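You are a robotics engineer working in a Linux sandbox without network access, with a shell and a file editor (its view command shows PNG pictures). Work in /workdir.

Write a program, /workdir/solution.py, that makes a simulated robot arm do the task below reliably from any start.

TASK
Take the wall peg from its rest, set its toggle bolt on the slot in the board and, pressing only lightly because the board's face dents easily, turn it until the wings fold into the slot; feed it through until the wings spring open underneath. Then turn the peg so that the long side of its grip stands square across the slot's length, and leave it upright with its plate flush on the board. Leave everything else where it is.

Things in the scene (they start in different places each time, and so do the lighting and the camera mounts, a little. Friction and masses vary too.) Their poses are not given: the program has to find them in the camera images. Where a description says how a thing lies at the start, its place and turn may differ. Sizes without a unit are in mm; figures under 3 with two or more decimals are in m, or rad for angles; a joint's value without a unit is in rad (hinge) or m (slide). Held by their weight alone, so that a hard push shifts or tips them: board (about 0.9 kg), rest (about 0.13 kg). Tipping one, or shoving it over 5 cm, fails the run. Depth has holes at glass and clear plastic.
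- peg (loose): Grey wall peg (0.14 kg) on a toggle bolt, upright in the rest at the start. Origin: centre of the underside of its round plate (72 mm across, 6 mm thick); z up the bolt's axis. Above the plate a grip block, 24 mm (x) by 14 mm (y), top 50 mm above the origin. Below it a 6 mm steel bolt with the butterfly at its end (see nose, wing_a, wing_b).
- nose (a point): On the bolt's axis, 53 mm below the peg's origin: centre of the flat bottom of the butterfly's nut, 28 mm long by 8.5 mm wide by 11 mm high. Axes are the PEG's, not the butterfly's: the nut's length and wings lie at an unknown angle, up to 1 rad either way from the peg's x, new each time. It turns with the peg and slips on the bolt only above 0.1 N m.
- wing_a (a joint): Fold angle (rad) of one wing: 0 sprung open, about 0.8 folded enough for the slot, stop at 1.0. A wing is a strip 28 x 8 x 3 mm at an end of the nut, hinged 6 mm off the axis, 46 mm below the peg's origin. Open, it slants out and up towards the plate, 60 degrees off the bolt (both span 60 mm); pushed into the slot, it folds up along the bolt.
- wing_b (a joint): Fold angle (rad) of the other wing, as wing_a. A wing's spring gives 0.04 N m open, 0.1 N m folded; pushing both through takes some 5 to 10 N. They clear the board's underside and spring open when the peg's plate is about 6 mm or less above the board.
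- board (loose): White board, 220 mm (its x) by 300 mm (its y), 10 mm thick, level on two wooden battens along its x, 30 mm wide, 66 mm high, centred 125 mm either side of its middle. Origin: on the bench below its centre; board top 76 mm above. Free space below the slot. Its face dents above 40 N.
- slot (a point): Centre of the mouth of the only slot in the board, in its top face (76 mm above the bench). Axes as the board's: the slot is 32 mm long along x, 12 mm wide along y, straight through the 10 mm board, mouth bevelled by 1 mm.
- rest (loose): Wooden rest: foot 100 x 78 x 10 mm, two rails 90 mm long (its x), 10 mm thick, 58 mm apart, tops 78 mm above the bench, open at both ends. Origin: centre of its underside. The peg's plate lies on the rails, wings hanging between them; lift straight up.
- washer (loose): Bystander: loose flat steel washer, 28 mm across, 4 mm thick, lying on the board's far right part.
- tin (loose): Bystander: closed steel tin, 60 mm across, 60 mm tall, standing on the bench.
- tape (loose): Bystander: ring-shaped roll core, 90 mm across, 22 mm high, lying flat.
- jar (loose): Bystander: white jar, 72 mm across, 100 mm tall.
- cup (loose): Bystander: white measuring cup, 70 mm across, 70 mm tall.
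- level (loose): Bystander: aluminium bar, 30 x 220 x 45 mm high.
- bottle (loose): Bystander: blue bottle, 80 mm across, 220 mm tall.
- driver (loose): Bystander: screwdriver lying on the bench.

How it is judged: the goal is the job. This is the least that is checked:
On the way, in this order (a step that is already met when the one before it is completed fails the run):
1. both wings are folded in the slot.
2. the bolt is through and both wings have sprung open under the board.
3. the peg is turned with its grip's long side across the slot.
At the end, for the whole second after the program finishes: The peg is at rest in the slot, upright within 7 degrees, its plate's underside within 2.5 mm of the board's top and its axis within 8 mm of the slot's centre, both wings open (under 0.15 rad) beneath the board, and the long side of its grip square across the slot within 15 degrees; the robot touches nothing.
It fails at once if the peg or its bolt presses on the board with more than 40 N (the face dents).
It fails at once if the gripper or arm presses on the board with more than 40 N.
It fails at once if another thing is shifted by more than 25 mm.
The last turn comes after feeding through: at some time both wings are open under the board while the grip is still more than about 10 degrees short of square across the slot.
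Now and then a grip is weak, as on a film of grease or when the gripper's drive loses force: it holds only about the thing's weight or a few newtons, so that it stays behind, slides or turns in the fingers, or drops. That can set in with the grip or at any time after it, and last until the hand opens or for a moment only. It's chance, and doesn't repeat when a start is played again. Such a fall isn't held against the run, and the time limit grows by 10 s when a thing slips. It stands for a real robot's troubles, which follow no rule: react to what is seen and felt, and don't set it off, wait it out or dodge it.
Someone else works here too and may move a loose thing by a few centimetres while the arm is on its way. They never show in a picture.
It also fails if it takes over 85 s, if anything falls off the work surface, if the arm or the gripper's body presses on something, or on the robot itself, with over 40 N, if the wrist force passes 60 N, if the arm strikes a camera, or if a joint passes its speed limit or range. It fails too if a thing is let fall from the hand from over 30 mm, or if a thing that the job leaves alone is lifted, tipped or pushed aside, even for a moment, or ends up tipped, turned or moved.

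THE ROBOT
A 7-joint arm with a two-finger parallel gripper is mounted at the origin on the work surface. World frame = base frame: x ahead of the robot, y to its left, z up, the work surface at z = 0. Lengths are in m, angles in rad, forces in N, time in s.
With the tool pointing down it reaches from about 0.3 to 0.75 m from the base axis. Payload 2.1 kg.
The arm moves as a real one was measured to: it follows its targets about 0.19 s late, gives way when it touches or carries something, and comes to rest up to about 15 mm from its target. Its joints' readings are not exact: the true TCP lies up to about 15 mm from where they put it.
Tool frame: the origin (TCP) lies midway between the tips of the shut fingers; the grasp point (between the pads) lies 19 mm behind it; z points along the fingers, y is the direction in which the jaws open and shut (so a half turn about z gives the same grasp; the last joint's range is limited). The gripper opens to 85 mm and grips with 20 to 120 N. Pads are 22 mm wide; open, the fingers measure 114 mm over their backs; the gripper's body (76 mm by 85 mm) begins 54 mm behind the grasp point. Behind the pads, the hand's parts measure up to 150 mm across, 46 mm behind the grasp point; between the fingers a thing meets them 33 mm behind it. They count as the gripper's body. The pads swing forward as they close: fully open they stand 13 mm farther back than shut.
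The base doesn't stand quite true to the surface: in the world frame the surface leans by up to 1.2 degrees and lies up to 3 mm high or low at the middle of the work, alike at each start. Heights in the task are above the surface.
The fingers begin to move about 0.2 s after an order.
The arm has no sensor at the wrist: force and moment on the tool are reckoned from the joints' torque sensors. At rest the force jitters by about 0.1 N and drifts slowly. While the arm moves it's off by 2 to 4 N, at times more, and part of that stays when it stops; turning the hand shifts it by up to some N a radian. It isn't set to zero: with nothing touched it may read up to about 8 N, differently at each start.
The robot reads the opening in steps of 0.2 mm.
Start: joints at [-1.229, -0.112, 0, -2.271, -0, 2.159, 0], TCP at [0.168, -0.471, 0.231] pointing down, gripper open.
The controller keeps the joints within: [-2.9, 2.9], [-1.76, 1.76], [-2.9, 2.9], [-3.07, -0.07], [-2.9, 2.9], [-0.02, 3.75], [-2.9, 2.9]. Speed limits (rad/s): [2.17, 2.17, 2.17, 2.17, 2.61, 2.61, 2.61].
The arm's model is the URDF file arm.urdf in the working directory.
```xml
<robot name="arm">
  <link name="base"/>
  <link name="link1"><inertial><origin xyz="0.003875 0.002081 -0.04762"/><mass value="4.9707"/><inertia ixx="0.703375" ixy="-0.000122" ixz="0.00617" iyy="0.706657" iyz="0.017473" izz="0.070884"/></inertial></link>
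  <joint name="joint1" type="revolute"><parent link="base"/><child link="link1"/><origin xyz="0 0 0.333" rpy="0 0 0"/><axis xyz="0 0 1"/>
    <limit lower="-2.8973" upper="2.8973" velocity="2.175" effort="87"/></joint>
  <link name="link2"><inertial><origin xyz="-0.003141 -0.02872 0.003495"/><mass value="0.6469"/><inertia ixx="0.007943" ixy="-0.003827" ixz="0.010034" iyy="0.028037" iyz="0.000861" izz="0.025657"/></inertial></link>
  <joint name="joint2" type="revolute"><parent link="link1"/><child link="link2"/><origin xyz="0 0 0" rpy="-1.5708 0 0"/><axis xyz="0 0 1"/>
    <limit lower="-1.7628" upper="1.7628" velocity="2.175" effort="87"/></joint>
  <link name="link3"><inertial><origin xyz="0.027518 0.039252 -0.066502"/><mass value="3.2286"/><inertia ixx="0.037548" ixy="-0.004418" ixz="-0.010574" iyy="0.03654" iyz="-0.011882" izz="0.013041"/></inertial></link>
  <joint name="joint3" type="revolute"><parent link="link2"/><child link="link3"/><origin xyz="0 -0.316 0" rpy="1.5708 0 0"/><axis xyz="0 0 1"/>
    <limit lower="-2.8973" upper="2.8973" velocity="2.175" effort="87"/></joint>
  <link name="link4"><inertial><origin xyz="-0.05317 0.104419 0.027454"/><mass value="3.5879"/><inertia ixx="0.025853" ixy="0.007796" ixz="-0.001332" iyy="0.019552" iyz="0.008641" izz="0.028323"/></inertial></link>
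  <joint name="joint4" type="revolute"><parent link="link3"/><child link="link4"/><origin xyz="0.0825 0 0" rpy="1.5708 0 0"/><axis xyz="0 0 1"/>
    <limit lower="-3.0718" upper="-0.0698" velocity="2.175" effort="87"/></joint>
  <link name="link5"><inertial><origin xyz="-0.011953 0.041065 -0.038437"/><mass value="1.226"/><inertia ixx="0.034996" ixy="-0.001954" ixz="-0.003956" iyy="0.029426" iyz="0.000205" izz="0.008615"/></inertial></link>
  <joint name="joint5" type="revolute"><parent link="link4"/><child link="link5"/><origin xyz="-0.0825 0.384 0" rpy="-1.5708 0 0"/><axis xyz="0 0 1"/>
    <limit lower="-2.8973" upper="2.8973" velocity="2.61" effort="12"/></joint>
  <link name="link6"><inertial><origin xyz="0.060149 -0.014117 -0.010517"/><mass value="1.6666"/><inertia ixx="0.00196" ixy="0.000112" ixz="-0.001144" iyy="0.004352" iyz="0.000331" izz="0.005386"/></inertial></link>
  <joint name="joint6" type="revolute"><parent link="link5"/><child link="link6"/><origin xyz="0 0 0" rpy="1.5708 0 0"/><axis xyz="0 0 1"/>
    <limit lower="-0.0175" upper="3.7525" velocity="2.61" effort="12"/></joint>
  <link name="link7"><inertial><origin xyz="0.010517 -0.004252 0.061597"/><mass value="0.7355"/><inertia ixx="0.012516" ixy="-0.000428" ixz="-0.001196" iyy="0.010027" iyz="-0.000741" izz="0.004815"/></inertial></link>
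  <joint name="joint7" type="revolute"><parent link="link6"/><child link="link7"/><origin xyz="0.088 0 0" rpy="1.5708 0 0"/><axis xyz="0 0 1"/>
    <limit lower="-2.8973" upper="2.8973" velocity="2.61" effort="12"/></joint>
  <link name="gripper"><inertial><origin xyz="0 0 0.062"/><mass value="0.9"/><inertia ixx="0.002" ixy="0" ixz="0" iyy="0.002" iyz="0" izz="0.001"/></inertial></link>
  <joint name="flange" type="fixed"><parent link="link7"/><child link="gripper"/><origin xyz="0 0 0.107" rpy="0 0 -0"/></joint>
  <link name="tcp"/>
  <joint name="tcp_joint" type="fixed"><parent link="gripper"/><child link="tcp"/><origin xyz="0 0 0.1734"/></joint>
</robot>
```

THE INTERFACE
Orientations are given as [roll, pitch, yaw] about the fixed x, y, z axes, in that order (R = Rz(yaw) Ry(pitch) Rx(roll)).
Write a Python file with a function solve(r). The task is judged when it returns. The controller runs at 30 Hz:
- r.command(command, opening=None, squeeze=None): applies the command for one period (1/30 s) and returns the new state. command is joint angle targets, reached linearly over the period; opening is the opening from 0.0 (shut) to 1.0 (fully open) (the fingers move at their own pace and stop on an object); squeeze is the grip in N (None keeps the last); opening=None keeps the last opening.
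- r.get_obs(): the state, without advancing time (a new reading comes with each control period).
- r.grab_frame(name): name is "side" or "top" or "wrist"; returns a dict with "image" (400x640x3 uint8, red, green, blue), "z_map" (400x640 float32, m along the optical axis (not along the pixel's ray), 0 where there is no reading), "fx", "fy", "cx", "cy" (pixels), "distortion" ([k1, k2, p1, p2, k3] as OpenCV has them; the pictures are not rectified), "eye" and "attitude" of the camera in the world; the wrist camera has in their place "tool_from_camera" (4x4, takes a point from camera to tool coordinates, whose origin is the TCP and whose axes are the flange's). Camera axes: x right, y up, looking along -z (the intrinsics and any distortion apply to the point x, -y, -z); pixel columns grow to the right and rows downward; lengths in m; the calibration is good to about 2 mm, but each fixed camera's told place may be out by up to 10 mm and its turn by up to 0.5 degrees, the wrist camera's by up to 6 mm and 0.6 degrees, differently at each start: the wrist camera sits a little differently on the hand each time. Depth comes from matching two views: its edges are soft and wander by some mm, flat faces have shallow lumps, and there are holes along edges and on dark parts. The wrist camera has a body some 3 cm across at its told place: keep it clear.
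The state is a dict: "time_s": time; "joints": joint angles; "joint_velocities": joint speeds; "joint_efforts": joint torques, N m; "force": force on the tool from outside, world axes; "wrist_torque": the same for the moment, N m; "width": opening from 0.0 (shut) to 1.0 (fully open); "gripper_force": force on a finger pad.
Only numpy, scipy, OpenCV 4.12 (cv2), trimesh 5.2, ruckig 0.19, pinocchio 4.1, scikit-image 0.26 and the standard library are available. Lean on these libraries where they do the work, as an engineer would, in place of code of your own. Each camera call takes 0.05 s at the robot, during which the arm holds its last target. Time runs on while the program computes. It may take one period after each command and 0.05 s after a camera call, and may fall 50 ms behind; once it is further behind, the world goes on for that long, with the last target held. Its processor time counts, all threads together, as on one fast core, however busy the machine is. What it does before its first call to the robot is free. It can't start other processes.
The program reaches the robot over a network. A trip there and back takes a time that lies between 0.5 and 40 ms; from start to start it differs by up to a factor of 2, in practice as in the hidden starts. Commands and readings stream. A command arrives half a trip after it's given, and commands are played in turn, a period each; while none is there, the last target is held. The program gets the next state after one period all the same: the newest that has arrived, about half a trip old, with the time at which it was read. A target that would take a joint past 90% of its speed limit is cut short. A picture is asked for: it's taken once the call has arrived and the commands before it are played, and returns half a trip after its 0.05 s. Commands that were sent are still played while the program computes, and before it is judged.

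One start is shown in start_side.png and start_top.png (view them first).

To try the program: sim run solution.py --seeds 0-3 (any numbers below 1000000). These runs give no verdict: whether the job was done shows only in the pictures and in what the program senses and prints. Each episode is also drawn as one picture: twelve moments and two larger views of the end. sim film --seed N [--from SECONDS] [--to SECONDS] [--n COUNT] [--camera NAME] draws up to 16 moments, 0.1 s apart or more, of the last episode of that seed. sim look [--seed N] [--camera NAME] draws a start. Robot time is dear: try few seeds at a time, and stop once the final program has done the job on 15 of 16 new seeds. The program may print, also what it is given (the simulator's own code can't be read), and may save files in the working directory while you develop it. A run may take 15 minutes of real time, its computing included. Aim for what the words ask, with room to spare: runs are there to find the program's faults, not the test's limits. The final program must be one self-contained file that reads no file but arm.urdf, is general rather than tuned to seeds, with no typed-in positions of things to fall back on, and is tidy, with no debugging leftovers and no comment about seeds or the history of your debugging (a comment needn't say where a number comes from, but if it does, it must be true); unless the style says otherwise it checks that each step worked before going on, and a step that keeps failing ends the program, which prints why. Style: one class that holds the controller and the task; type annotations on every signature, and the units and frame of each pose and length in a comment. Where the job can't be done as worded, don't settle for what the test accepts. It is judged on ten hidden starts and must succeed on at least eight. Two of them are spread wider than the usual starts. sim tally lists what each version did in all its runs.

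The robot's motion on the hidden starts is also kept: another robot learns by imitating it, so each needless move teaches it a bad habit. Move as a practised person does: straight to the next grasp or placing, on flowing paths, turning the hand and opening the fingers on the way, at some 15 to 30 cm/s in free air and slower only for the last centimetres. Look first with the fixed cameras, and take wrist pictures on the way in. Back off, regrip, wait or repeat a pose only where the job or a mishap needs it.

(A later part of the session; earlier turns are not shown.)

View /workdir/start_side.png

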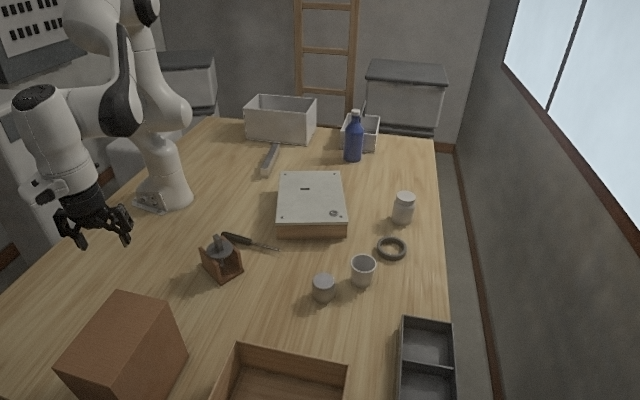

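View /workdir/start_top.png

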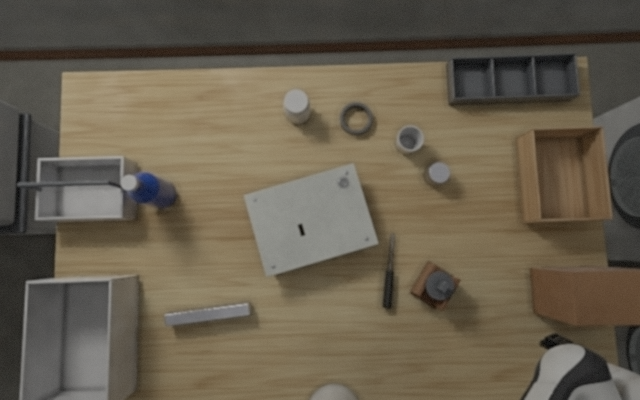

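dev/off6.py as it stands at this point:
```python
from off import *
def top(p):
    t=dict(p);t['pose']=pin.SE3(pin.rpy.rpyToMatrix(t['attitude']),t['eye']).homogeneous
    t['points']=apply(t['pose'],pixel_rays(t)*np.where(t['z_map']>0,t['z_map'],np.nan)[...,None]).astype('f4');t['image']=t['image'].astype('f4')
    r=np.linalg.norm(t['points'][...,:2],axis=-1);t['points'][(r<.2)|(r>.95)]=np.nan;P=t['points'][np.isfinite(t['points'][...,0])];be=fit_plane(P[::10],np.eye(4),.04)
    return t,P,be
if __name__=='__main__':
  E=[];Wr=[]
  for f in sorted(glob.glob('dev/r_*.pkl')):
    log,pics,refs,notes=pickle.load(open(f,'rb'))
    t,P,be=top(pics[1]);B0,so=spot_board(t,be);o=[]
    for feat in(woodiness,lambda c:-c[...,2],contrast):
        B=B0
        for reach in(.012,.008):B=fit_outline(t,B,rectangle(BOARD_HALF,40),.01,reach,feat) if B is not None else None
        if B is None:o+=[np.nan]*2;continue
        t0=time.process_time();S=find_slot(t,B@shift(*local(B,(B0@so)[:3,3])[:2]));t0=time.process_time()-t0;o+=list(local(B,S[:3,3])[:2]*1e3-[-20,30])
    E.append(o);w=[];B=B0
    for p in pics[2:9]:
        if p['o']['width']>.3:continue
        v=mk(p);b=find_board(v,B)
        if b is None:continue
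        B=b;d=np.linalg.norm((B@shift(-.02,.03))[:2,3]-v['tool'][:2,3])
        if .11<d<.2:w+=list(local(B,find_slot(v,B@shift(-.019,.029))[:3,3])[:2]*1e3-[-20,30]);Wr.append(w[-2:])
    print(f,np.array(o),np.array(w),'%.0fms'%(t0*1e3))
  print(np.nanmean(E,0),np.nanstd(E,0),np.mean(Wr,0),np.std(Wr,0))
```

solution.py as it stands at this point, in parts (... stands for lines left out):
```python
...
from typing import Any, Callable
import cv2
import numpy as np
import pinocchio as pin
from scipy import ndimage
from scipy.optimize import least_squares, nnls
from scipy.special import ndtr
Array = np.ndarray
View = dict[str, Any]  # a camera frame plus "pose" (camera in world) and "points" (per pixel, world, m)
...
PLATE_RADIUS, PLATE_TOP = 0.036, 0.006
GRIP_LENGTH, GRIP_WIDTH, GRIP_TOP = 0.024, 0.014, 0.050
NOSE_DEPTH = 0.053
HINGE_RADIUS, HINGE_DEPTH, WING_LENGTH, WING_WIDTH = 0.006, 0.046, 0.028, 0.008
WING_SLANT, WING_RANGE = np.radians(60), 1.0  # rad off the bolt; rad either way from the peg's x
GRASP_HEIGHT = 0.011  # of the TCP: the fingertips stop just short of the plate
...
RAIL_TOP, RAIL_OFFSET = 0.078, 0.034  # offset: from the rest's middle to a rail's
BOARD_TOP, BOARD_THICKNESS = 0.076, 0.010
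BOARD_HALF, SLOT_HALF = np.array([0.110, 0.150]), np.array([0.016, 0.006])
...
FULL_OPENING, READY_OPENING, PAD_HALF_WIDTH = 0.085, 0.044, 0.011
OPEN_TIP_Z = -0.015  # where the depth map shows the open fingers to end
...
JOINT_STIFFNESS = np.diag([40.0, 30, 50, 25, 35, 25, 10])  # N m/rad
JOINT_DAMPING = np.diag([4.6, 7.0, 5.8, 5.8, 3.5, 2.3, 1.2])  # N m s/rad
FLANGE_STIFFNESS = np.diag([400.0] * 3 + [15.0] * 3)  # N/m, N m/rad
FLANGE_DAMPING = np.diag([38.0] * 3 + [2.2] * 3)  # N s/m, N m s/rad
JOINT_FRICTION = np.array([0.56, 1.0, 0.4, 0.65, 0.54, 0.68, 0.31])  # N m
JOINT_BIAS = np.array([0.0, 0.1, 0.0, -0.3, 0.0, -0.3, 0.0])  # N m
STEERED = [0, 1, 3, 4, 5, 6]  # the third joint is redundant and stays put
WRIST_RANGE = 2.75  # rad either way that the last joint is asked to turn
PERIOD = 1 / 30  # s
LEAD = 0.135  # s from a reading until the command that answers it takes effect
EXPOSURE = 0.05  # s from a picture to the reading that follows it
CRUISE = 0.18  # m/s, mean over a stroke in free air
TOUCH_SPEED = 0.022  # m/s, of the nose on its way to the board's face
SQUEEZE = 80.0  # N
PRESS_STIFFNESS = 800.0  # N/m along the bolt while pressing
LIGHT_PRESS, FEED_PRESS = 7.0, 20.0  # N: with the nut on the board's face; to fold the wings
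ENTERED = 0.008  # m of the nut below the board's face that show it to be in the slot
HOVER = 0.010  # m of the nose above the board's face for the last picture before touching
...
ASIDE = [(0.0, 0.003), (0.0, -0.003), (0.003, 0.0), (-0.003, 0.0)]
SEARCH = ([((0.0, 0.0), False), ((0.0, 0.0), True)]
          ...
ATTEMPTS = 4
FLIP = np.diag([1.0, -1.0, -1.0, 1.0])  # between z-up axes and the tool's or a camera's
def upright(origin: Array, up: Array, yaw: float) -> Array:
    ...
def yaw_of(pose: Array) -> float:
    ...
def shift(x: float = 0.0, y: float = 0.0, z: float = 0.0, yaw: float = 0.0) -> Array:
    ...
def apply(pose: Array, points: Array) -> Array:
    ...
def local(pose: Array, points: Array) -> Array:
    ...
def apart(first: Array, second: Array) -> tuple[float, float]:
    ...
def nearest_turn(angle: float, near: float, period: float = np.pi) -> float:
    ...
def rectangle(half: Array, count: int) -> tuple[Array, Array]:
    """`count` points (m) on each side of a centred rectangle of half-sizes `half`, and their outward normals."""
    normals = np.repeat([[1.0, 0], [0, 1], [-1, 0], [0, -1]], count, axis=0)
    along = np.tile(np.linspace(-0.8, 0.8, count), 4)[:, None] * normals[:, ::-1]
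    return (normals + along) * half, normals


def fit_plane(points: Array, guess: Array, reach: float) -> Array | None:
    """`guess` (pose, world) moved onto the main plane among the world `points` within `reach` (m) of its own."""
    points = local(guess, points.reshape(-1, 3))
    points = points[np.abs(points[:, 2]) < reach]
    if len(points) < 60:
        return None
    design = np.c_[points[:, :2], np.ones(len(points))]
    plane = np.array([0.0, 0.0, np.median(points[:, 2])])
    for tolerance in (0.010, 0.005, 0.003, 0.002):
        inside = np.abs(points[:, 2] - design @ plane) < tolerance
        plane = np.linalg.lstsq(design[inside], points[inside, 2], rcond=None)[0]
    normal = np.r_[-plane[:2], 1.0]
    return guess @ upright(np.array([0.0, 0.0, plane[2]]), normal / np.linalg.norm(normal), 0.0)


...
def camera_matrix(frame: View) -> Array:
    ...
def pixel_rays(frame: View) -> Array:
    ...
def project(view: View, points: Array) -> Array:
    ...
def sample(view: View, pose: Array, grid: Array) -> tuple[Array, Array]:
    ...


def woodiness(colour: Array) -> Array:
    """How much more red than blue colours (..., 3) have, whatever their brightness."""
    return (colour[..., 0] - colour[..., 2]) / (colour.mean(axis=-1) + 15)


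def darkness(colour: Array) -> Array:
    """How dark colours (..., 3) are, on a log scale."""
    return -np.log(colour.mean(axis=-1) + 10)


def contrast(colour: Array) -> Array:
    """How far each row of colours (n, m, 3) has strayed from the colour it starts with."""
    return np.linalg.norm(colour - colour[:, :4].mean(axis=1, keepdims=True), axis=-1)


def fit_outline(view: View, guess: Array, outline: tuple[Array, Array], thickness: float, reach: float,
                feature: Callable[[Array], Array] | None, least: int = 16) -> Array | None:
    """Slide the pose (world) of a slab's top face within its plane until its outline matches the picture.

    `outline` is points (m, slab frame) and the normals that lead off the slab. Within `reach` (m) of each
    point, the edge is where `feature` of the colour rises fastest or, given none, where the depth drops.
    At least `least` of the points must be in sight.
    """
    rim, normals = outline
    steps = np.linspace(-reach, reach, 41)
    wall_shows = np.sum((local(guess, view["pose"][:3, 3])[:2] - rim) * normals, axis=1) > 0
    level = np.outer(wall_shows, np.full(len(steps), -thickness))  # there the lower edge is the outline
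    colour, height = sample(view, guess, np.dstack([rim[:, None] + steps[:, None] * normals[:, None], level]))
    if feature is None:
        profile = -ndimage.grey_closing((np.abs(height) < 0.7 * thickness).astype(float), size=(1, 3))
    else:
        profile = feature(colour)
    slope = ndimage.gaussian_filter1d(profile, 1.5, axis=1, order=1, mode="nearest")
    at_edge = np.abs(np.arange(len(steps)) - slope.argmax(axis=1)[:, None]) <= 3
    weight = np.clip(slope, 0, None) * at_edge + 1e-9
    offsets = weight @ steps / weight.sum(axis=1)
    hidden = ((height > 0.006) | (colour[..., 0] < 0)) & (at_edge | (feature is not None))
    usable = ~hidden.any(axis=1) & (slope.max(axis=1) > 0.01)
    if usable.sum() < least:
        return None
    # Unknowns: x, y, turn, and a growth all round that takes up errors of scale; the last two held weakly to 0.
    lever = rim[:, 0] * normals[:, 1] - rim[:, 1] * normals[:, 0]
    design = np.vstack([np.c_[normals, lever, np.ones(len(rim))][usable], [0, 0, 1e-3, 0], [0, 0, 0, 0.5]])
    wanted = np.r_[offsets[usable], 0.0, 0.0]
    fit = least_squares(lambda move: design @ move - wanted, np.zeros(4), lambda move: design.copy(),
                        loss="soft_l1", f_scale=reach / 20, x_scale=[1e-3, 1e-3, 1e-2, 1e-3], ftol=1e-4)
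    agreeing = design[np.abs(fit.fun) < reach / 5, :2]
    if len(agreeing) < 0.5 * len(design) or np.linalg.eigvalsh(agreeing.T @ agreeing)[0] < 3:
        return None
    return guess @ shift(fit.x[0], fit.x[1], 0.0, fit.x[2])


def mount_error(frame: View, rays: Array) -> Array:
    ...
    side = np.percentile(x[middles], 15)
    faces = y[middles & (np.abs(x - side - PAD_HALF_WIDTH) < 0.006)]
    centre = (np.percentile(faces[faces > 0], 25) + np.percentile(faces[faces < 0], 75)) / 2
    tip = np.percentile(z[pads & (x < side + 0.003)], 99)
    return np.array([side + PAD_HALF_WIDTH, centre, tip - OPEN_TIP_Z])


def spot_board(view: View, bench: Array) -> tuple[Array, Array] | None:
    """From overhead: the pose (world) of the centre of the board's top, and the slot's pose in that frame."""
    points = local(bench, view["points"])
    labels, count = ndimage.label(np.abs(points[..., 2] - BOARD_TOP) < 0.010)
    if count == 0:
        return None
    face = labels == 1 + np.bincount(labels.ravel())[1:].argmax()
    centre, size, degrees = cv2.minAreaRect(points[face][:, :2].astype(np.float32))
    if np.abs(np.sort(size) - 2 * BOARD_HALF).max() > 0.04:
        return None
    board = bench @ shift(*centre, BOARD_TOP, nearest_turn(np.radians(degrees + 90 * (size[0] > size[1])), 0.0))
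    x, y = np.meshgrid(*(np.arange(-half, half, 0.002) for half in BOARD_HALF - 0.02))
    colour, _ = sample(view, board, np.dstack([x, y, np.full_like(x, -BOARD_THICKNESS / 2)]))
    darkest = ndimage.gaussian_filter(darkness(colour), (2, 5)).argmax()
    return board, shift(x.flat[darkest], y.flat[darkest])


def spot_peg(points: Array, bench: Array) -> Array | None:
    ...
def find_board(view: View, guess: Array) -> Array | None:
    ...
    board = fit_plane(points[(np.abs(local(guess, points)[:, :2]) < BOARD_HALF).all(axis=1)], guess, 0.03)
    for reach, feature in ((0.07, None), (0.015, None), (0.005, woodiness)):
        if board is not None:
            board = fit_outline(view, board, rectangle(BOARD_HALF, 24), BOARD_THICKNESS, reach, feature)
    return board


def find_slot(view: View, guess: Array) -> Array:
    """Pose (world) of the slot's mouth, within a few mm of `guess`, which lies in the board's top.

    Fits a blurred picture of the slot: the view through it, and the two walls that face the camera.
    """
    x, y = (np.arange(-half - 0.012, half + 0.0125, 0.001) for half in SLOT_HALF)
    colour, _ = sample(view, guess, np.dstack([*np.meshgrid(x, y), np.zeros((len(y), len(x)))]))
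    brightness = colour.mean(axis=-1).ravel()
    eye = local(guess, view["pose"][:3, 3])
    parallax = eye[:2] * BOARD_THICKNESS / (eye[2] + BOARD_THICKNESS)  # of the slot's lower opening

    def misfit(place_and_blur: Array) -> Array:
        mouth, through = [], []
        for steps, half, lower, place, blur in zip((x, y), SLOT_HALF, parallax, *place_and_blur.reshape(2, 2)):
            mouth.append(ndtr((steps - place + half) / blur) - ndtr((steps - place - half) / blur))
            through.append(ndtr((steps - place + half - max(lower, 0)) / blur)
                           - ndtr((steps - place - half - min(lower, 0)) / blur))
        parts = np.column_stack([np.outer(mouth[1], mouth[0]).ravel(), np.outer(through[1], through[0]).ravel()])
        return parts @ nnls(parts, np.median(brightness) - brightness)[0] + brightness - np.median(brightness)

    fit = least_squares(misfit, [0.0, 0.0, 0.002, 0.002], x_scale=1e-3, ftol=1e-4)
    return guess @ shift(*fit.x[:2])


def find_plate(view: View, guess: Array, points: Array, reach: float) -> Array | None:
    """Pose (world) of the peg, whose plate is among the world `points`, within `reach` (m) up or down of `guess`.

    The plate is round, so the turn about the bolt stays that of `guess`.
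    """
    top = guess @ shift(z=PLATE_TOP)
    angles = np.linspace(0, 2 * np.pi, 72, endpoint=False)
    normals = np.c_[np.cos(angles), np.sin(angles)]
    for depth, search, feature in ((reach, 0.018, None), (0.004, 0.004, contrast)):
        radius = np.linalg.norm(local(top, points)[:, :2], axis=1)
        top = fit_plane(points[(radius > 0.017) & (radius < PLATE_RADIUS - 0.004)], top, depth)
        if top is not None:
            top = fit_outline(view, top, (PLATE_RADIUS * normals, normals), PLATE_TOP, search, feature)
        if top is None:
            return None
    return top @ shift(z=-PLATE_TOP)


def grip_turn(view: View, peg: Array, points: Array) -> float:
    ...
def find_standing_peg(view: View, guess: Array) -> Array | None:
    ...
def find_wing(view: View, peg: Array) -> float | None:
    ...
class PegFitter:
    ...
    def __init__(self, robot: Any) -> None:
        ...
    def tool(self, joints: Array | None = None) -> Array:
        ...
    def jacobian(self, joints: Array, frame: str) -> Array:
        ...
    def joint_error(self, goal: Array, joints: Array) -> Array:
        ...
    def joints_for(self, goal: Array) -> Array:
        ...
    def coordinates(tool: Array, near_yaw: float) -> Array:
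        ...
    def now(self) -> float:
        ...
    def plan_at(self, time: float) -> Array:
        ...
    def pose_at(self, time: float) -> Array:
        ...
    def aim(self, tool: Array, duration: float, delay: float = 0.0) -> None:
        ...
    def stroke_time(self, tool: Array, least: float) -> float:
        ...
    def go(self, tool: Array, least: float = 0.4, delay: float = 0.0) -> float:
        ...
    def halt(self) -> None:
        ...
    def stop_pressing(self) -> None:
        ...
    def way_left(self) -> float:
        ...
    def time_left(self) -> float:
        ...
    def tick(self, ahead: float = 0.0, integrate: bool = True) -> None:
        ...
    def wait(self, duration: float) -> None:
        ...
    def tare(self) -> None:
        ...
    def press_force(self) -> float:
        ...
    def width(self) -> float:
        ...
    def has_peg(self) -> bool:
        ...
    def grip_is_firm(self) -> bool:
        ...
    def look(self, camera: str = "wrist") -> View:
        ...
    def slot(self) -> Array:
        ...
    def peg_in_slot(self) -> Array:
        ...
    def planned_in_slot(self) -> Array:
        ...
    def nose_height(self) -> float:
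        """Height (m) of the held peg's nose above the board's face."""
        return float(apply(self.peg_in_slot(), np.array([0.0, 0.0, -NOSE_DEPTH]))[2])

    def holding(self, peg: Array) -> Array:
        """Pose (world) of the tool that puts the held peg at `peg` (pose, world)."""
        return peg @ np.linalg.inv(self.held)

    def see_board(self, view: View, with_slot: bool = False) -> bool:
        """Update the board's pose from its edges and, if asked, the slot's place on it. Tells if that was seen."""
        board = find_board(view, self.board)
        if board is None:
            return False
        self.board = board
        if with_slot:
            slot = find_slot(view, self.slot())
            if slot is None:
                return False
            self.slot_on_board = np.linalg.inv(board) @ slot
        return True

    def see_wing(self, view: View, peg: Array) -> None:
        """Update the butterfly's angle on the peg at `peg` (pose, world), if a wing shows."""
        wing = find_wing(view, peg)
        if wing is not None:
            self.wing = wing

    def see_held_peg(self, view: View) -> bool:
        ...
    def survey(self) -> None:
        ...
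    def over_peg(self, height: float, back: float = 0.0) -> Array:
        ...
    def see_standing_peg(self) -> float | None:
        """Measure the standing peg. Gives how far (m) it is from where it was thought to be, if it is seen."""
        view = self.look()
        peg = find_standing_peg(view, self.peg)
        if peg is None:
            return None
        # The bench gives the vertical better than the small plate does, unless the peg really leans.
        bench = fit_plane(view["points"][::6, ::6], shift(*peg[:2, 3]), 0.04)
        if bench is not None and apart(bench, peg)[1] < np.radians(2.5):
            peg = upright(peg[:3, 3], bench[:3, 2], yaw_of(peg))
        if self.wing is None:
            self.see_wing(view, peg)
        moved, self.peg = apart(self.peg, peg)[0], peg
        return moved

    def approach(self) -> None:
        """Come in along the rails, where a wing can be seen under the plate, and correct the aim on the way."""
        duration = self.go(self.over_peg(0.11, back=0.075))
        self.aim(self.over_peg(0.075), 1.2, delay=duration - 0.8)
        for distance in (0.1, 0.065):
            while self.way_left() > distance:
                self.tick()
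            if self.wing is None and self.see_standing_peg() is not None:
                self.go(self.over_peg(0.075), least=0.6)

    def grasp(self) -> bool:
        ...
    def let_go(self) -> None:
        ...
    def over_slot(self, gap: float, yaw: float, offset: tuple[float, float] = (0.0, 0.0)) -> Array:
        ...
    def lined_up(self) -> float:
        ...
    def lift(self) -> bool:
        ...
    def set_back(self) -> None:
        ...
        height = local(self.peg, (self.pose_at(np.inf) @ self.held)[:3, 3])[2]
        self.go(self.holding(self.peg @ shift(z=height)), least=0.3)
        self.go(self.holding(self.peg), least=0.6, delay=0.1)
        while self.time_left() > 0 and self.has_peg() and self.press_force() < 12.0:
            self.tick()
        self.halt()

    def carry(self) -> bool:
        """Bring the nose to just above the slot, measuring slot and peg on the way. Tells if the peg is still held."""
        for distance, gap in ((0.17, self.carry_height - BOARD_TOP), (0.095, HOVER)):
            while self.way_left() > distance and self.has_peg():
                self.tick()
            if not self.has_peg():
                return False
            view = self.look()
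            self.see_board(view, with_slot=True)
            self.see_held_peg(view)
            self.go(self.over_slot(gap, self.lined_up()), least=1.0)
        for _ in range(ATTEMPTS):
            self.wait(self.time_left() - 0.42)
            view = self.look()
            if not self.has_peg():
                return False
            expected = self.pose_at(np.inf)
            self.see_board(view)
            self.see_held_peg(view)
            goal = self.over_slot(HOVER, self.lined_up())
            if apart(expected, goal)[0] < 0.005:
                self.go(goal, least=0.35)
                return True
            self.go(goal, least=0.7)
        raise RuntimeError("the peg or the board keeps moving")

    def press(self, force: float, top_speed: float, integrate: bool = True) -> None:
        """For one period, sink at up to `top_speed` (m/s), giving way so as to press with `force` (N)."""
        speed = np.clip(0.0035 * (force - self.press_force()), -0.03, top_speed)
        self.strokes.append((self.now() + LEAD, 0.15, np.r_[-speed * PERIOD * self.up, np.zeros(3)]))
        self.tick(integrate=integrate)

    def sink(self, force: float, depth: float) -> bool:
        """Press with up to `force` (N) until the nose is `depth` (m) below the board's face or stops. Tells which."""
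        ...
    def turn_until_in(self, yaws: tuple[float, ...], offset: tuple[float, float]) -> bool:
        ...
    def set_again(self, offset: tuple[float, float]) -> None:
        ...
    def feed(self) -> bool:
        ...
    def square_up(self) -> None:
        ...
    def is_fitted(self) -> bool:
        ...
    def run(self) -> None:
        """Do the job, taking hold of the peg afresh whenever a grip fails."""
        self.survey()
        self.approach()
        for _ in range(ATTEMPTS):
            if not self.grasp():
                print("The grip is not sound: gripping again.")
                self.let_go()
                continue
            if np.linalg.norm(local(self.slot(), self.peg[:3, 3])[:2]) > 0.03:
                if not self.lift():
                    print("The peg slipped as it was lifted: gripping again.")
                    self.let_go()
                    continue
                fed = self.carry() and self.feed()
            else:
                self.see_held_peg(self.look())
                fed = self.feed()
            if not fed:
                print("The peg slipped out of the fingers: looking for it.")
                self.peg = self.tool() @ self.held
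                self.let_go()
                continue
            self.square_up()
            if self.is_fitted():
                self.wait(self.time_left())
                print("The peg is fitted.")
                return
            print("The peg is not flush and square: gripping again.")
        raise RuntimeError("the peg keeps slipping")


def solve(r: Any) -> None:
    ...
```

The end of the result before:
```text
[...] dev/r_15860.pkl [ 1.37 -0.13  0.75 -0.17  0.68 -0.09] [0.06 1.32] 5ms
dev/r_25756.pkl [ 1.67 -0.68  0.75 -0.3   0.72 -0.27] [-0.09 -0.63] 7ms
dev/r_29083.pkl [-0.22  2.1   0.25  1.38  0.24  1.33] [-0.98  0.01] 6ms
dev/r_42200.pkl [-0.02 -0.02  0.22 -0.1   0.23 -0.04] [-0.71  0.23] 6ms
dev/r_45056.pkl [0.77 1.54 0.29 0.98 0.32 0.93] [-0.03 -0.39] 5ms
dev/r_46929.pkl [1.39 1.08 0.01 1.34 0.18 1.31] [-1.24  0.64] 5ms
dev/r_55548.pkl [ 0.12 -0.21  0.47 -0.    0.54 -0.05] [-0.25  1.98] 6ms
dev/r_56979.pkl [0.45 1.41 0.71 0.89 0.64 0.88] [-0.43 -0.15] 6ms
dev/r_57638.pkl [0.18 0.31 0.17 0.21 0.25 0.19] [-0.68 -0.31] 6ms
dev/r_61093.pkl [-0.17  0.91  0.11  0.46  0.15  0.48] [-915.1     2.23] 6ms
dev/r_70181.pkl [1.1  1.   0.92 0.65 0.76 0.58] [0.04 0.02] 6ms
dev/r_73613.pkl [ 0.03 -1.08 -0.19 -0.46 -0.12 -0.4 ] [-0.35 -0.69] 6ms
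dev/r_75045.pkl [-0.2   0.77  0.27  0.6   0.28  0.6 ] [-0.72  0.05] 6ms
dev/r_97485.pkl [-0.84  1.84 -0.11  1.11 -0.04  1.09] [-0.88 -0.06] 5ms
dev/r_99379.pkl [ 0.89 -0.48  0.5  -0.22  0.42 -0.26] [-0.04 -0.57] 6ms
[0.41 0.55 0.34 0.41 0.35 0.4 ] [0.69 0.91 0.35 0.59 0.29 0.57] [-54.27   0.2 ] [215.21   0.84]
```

```bash
cd /workdir; cat > dev/off7.py <<'E'
from off6 import *
from scipy.optimize import nnls
def slotfit(view,guess,mode):
    x, y = (np.arange(-half - 0.012, half + 0.0125, 0.001) for half in SLOT_HALF)
    colour, h = sample(view, guess, np.dstack([*np.meshgrid(x, y), np.zeros((len(y), len(x)))]))
    vis=~ndimage.binary_dilation((h>.008)|(colour[...,0]<0),iterations=3).ravel()
    if vis.mean()<.8:return None
    b = colour.mean(axis=-1).ravel()
    if mode&4:b=(b/128)**2.2*128
    eye = local(guess, view["pose"][:3, 3]);parallax = eye[:2] * .01 / (eye[2] + .01);X,Y=(g.ravel() for g in np.meshgrid(x,y))
    def misfit(p):
        m,t=[],[]
        for steps, half, lower, place, blur in zip((x, y), SLOT_HALF, parallax, *p.reshape(2, 2)):
            m.append(ndtr((steps - place + half) / blur) - ndtr((steps - place - half) / blur))
            t.append(ndtr((steps - place + half - max(lower, 0)) / blur)- ndtr((steps - place - half - min(lower, 0)) / blur))
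        o=lambda a,b:np.outer(a,b).ravel()
        A=[o(m[1],m[0]),o(t[1],t[0])] if not mode&1 else [o(m[1]-t[1],m[0]),o(t[1],m[0]-t[0]),o(t[1],t[0])]
        A+=[X*0+1,X*30,Y*30]
        if mode&2:A+=[o(t[1],t[0])*X*50]
        A=np.column_stack(A)[vis];return A@np.linalg.lstsq(A,b[vis],rcond=None)[0]-b[vis]
    f=least_squares(misfit,[0,0,.002,.002],x_scale=1e-3,ftol=1e-4,bounds=([-.008,-.008,3e-4,3e-4],[.008,.008,.006,.006]))
    return guess@shift(*f.x[:2])
feats={'wood':woodiness,'blue':lambda c:-c[...,2]/100,'lin':lambda c:(c[...,0]-c[...,2])/100,'blue2':lambda c:-(c[...,2]/128)**2.2}
R={}
for f in sorted(glob.glob('dev/r_*.pkl'))+sorted(glob.glob('dev/e2_*.pkl')):
    log,pics,refs,notes=pickle.load(open(f,'rb'))
    t,P,be=top(pics[1]);B,so=spot_board(t,be);vs=[('top',t,B,.008)]
    for p in pics[2:12]:
        if p['o']['width']>.3:continue
        v=mk(p);b=find_board(v,B)
        if b is None:continue
        B=b
        if np.linalg.norm((B@shift(-.02,.03))[:2,3]-v['tool'][:2,3])<.2:vs.append(('wrist',v,B,.006))
    for cam,v,B,reach in vs:
        S=[slotfit(v,B@shift(-.019,.029),m) for m in(0,1,3,4,7)]
        if S[0] is None:continue
        for k,ft in feats.items():
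            b=B
            for i in range(2):b=b if b is None else fit_outline(v,b,rectangle(BOARD_HALF,40),.01,reach,ft)
            for m,s in zip((0,1,3,4,7),S):R.setdefault((cam,k,m),[]).append([np.nan]*2 if b is None else local(b,s[:3,3])[:2]*1e3-[-20,30])
for k,e in sorted(R.items()):e=np.array(e);print(k,len(e),np.isnan(e[:,0]).sum(),np.nanmean(e,0),np.nanstd(e,0),np.nanmax(abs(e),0))
E
OMP_NUM_THREADS=1 python dev/off7.py
```

```text
('top', 'blue', 0) 19 0 [0.59 0.82] [0.4  0.58] [1.3  1.76]
('top', 'blue', 1) 19 0 [0.63 0.81] [0.42 0.55] [1.33 1.71]
('top', 'blue', 3) 19 0 [0.7  0.81] [0.37 0.54] [1.32 1.69]
('top', 'blue', 4) 19 0 [-0.1  -0.09] [0.4  0.56] [0.81 1.11]
('top', 'blue', 7) 19 0 [-0.05 -0.11] [0.4  0.53] [0.75 1.04]
('top', 'blue2', 0) 19 0 [0.65 0.62] [0.35 0.39] [1.48 1.29]
('top', 'blue2', 1) 19 0 [0.7  0.62] [0.37 0.36] [1.26 1.23]
('top', 'blue2', 3) 19 0 [0.76 0.62] [0.35 0.35] [1.33 1.22]
('top', 'blue2', 4) 19 0 [-0.03 -0.28] [0.31 0.37] [0.62 1.11]
('top', 'blue2', 7) 19 0 [ 0.02 -0.31] [0.38 0.33] [0.89 1.04]
('top', 'lin', 0) 19 6 [0.58 0.7 ] [0.56 0.64] [1.91 1.81]
('top', 'lin', 1) 19 6 [0.65 0.69] [0.47 0.59] [1.79 1.76]
('top', 'lin', 3) 19 6 [0.72 0.69] [0.57 0.59] [1.93 1.77]
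('top', 'lin', 4) 19 6 [-0.04 -0.24] [0.58 0.51] [1.08 0.98]
('top', 'lin', 7) 19 6 [-0.01 -0.23] [0.74 0.53] [1.66 1.18]
('top', 'wood', 0) 19 0 [0.64 0.96] [0.76 0.85] [1.97 2.12]
('top', 'wood', 1) 19 0 [0.69 0.96] [0.75 0.82] [2.05 2.17]
('top', 'wood', 3) 19 0 [0.75 0.96] [0.71 0.81] [2.23 2.16]
('top', 'wood', 4) 19 0 [-0.05  0.06] [0.7  0.84] [1.32 1.5 ]
('top', 'wood', 7) 19 0 [0.   0.03] [0.64 0.81] [1.35 1.41]
('wrist', 'blue', 0) 30 0 [-0.51  0.05] [0.78 0.51] [3.51 1.84]
('wrist', 'blue', 1) 30 0 [-0.47 -0.04] [0.79 0.85] [3.59 3.82]
('wrist', 'blue', 3) 30 0 [-0.45 -0.04] [0.78 0.85] [3.57 3.82]
('wrist', 'blue', 4) 30 0 [-0.54  0.06] [0.8  0.44] [3.54 1.35]
('wrist', 'blue', 7) 30 0 [-0.48 -0.06] [0.79 0.86] [3.57 4.07]
('wrist', 'blue2', 0) 30 0 [-0.4   0.03] [0.71 0.45] [3.58 1.35]
('wrist', 'blue2', 1) 30 0 [-0.36 -0.06] [0.71 0.81] [3.65 3.77]
('wrist', 'blue2', 3) 30 0 [-0.34 -0.06] [0.71 0.81] [3.63 3.77]
('wrist', 'blue2', 4) 30 0 [-0.43  0.04] [0.73 0.39] [3.6  0.87]
('wrist', 'blue2', 7) 30 0 [-0.37 -0.08] [0.72 0.82] [3.64 4.02]
('wrist', 'lin', 0) 30 0 [-0.49  0.  ] [0.65 0.53] [2.58 1.57]
('wrist', 'lin', 1) 30 0 [-0.45 -0.09] [0.64 0.87] [2.66 4.06]
('wrist', 'lin', 3) 30 0 [-0.43 -0.08] [0.62 0.88] [2.64 4.06]
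('wrist', 'lin', 4) 30 0 [-0.52  0.01] [0.68 0.47] [2.6  1.08]
('wrist', 'lin', 7) 30 0 [-0.46 -0.11] [0.65 0.9 ] [2.64 4.31]
('wrist', 'wood', 0) 30 0 [-0.45  0.04] [0.52 0.54] [1.66 1.86]
('wrist', 'wood', 1) 30 0 [-0.41 -0.05] [0.5  0.86] [1.67 3.79]
('wrist', 'wood', 3) 30 0 [-0.38 -0.04] [0.48 0.86] [1.67 3.79]
('wrist', 'wood', 4) 30 0 [-0.47  0.05] [0.56 0.47] [1.84 1.38]
('wrist', 'wood', 7) 30 0 [-0.42 -0.07] [0.52 0.87] [1.68 4.04]
/workdir/dev/off7.py:9: RuntimeWarning: invalid value encountered in power
  if mode&4:b=(b/128)**2.2*128
/workdir/dev/off7.py:23: RuntimeWarning: invalid value encountered in power
  feats={'wood':woodiness,'blue':lambda c:-c[...,2]/100,'lin':lambda c:(c[...,0]-c[...,2])/100,'blue2':lambda c:-(c[...,2]/128)**2.2}
```

```bash
cd /workdir; python - <<'E'
s=open('solution.py').read()
def rep(a,b):
    global s
    assert s.count(a)==1,a
    s=s.replace(a,b)
a=s.index("def darkness");b=s.index("def contrast")
s=s[:a]+'''def light(values: Array) -> Array:
    """Pixel values as amounts of light (1 at mid-grey); on that scale a blur does not shift an edge."""
    return (np.clip(values, 0, None) / 128) ** 2.2


def off_white(colour: Array) -> Array:
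    """Rises from the white board to the wood around it, which gives back little blue light."""
    return -light(colour[..., 2])


'''+s[b:]
rep(", least: int = 16) -> Array | None:",") -> Array | None:")
rep("    At least `least` of the points must be in sight.\n","")
rep("usable.sum() < least","usable.sum() < 16")
a=s.index("def find_slot");b=s.index("def find_plate");s=s[:a]+s[b:]
rep("def spot_board",'''def fit_slot(view: View, guess: Array) -> Array:
    """Pose (world) of the slot's mouth, within a few mm of `guess`, which lies in the board's top.

    Fits a blurred picture of the slot: its mouth, and the part of that which is seen right through.
    """
    x, y = (np.arange(-half - 0.012, half + 0.0125, 0.001) for half in SLOT_HALF)
    grid = np.dstack([*np.meshgrid(x, y), np.zeros((len(y), len(x)))])
    seen = light(sample(view, guess, grid)[0].mean(axis=-1)).ravel()
    shading = np.c_[grid[..., :2].reshape(-1, 2), np.ones(len(seen))]
    eye = local(guess, view["pose"][:3, 3])
    parallax = eye[:2] * BOARD_THICKNESS / (eye[2] + BOARD_THICKNESS)  # m, of the lower opening

    def misfit(place_and_blur: Array) -> Array:
        mouth, through = [], []
        for steps, half, lower, place, blur in zip((x, y), SLOT_HALF, parallax, *place_and_blur.reshape(2, 2)):
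            start, end = place - half - steps, place + half - steps
            mouth.append(ndtr(end / blur) - ndtr(start / blur))
            through.append(ndtr((end + min(lower, 0)) / blur) - ndtr((start + max(lower, 0)) / blur))
        parts = np.c_[np.outer(mouth[1], mouth[0]).ravel(), np.outer(through[1], through[0]).ravel(), shading]
        return parts @ np.linalg.lstsq(parts, seen, rcond=None)[0] - seen

    fit = least_squares(misfit, [0.0, 0.0, 0.002, 0.002], x_scale=1e-3, ftol=1e-4,
                        bounds=([-0.008, -0.008, 3e-4, 3e-4], 0.008))
    return guess @ shift(*fit.x[:2])


def spot_board''')
rep(''', nnls''','')
rep('''    x, y = np.meshgrid(*(np.arange(-half, half, 0.002)''','''    for reach in (0.012, 0.008):
        board = fit_outline(view, board, rectangle(BOARD_HALF, 40), BOARD_THICKNESS, reach, off_white)
        if board is None:
            return None
    x, y = np.meshgrid(*(np.arange(-half, half, 0.002)''')
rep('''    darkest = ndimage.gaussian_filter(darkness(colour), (2, 5)).argmax()
    return board, shift(x.flat[darkest], y.flat[darkest])''','''    shade = np.log(colour.mean(axis=-1) + 10)
    darkest = (ndimage.gaussian_filter(shade, (2, 5)) - ndimage.gaussian_filter(shade, (6, 5))).argmin()
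    return board, np.linalg.inv(board) @ fit_slot(view, board @ shift(x.flat[darkest], y.flat[darkest]))''')
a=s.index("    def see_board");b=s.index("    def see_wing")
s=s[:a]+'''    def see_board(self, view: View) -> bool:
        """Update the board's pose from its edges, which show when the peg hides the slot. Tells if they did."""
        board = find_board(view, self.board)
        if board is not None:
            self.board = board
        return board is not None

'''+s[b:]
a=s.index("    def carry");b=s.index("    def press(self")
s=s[:a]+'''    def carry(self) -> bool:
        """Bring the nose to just above the slot, measuring board and peg on the way. Tells if the peg is still held."""
        for distance in (0.115, 0.06, 0.005):
            while self.way_left() > distance and self.has_peg():
                self.tick()
            view = self.look()
            if not self.has_peg():
                return False
            self.see_held_peg(view)
            if self.see_board(view):
                break
        else:
            raise RuntimeError("the board is not to be seen near its last place")
        self.go(self.over_slot(HOVER, self.lined_up()), least=1.1)
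        for _ in range(ATTEMPTS):
            self.wait(self.time_left() - 0.42)
            view = self.look()
            if not self.has_peg():
                return False
            self.see_held_peg(view)
            seen = self.see_board(view)
            goal = self.over_slot(HOVER, self.lined_up())
            if seen and apart(self.pose_at(np.inf), goal)[0] < 0.006:
                self.go(goal, least=0.35)
                return True
            self.go(goal, least=0.7)
        raise RuntimeError("the peg cannot be lined up with the slot")

'''+s[b:]
rep('''        self.survey()
        self.approach()
''','''        self.survey()
        self.approach()
''')
rep('''        moved, self.peg = apart(self.peg, peg)[0], peg
''','''        moved, self.peg = apart(self.peg, peg)[0], peg
''')
rep('''        duration = self.go(self.over_peg(0.11, back=0.075))
''','''        overhead_height = self.peg[2, 3]
        duration = self.go(self.over_peg(0.11, back=0.075))
''')
rep('''                self.go(self.over_peg(0.075), least=0.6)
''','''                self.go(self.over_peg(0.075), least=0.6)
        self.board[2, 3] += self.peg[2, 3] - overhead_height  # the overhead camera is as far out for the board
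''')
open('solution.py','w').write(s)
E
cat > dev/off8.py <<'E'
from off6 import *
E=[];rows=[]
for f in sorted(glob.glob('dev/r_*.pkl')):
    log,pics,refs,notes=pickle.load(open(f,'rb'));me=mount_error(pics[0],pixel_rays(pics[0]))
    t,P,be=top(pics[1]);B,so=spot_board(t,be);pg=spot_peg(P,be);E.append(so[:2,3]*1e3);W=[];Dd=[];im=[]
    for p in pics[2:10]:
        p['tool_from_camera']=shift(*-me)@p['tool_from_camera'];v=mk(p)
        if p['o']['width']>.9:
            q=find_standing_peg(v,pg)
            if q is None:W.append('x');continue
            pg=q;w=find_wing(v,q);e=local(q,v['pose'][:3,3]);W.append((w and round(np.degrees(w)),int(e[0]*1e3),int(e[1]*1e3),int(e[2]*1e3)))
            if not im:u,r=project(v,apply(q,np.array([[0,0,-.01]])))[0].astype(int);im=[cv2.resize(p['image'][r-60:r+20,u-50:u+50,::-1],None,fx=3,fy=3)];rows+=im
            continue
        if p['o']['width']>.3:continue
        b=find_board(v,B)
        if b is None:continue
        B=b
        if np.linalg.norm((B@so)[:2,3]-v['tool'][:2,3])<.01:
            b2=fit_outline(v,B,rectangle(BOARD_HALF,24),.01,.005,off_white);Dd.append(local(B@so,(b2@so)[:3,3])[:2]*1e3)
    print(f[6:11],E[-1],W,*Dd[:2])
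print(np.mean(E,0),np.std(E,0))
while len(rows)%6:rows.append(rows[0]*0)
cv2.imwrite('dev/a.png',np.vstack([np.hstack(rows[i:i+6]) for i in range(0,len(rows),6)]))
E
OMP_NUM_THREADS=1 python dev/off8.py
```

View /workdir/dev/a.png

```text
02436 [-19.73  29.26] [(49, -177, -6, 242), (None, -104, 0, 224)] [-0.15  0.01] [-0.23  0.24]
11368 [-20.42  29.95] [(4, -160, 0, 244), (None, -91, -3, 218)] [-0.05  0.01] [-0.06 -0.  ]
15860 [-19.85  28.8 ] ['x', (-32, -137, 3, 237), (None, -103, 3, 221)] [ 0.1  -0.05] [ 0.1  -0.05]
25756 [-20.54  29.2 ] [(15, -166, -17, 257), (16, -106, -1, 226)] [0.08 0.  ] [0.15 0.01]
29083 [-20.57  30.15] [(0, -161, -38, 245), (-2, -102, -3, 224)] [-0.17  0.03] [-0.07  0.07]
42200 [-19.74  29.77] [(11, -165, -34, 249), (14, -104, -13, 225)] [-0.12 -0.01] [-0.12 -0.07]
45056 [-20.63  29.77] [(32, -161, 10, 240), (None, -104, 8, 219)] [0.13 0.12] [0.12 0.1 ]
46929 [-20.22  30.15] [(21, -166, 6, 243), (22, -111, -3, 225)] [-0.04  0.15] [0.21 0.07]
55548 [-19.81  29.59] ['x', (3, -155, -24, 246), (2, -109, -2, 224)] [-0.16  0.02] [-0.16  0.02]
56979 [-19.75  29.69] [(-43, -176, -38, 258), (None, -137, -6, 242), (None, -108, -9, 228)] [ 0.   -0.11] [ 0.01 -0.09]
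57638 [-20.01  29.78] [(-34, -176, -20, 246), (None, -105, -7, 221)] [-0.12 -0.01] [-0.17 -0.17]
61093 [-19.81  29.8 ] ['x', (20, -142, 2, 252), (21, -109, 2, 236)] [0.02 0.18] [-0.14  0.32]
70181 [-19.69  30.05] [(17, -167, -41, 253), (15, -102, -8, 226)] [0.21 0.02] [0.24 0.1 ]
73613 [-20.39  29.25] [(-40, -180, 6, 243), (None, -111, -6, 220)] [-0.08 -0.11] [ 0.06 -0.09]
75045 [-19.92  30.16] [(27, -176, -7, 250), (25, -107, 1, 226)] [-0.18  0.12] [-0.26  0.22]
97485 [-20.   29.7] [(-11, -180, -13, 242), (-13, -102, 4, 219)] [-0.19 -0.  ] [-0.18  0.05]
99379 [-19.81  29.32] [(50, -171, -6, 242), (None, -103, -2, 220)] [0.14 0.04] [ 0.31 -0.17]
[-20.05  29.67] [0.32 0.38]
```

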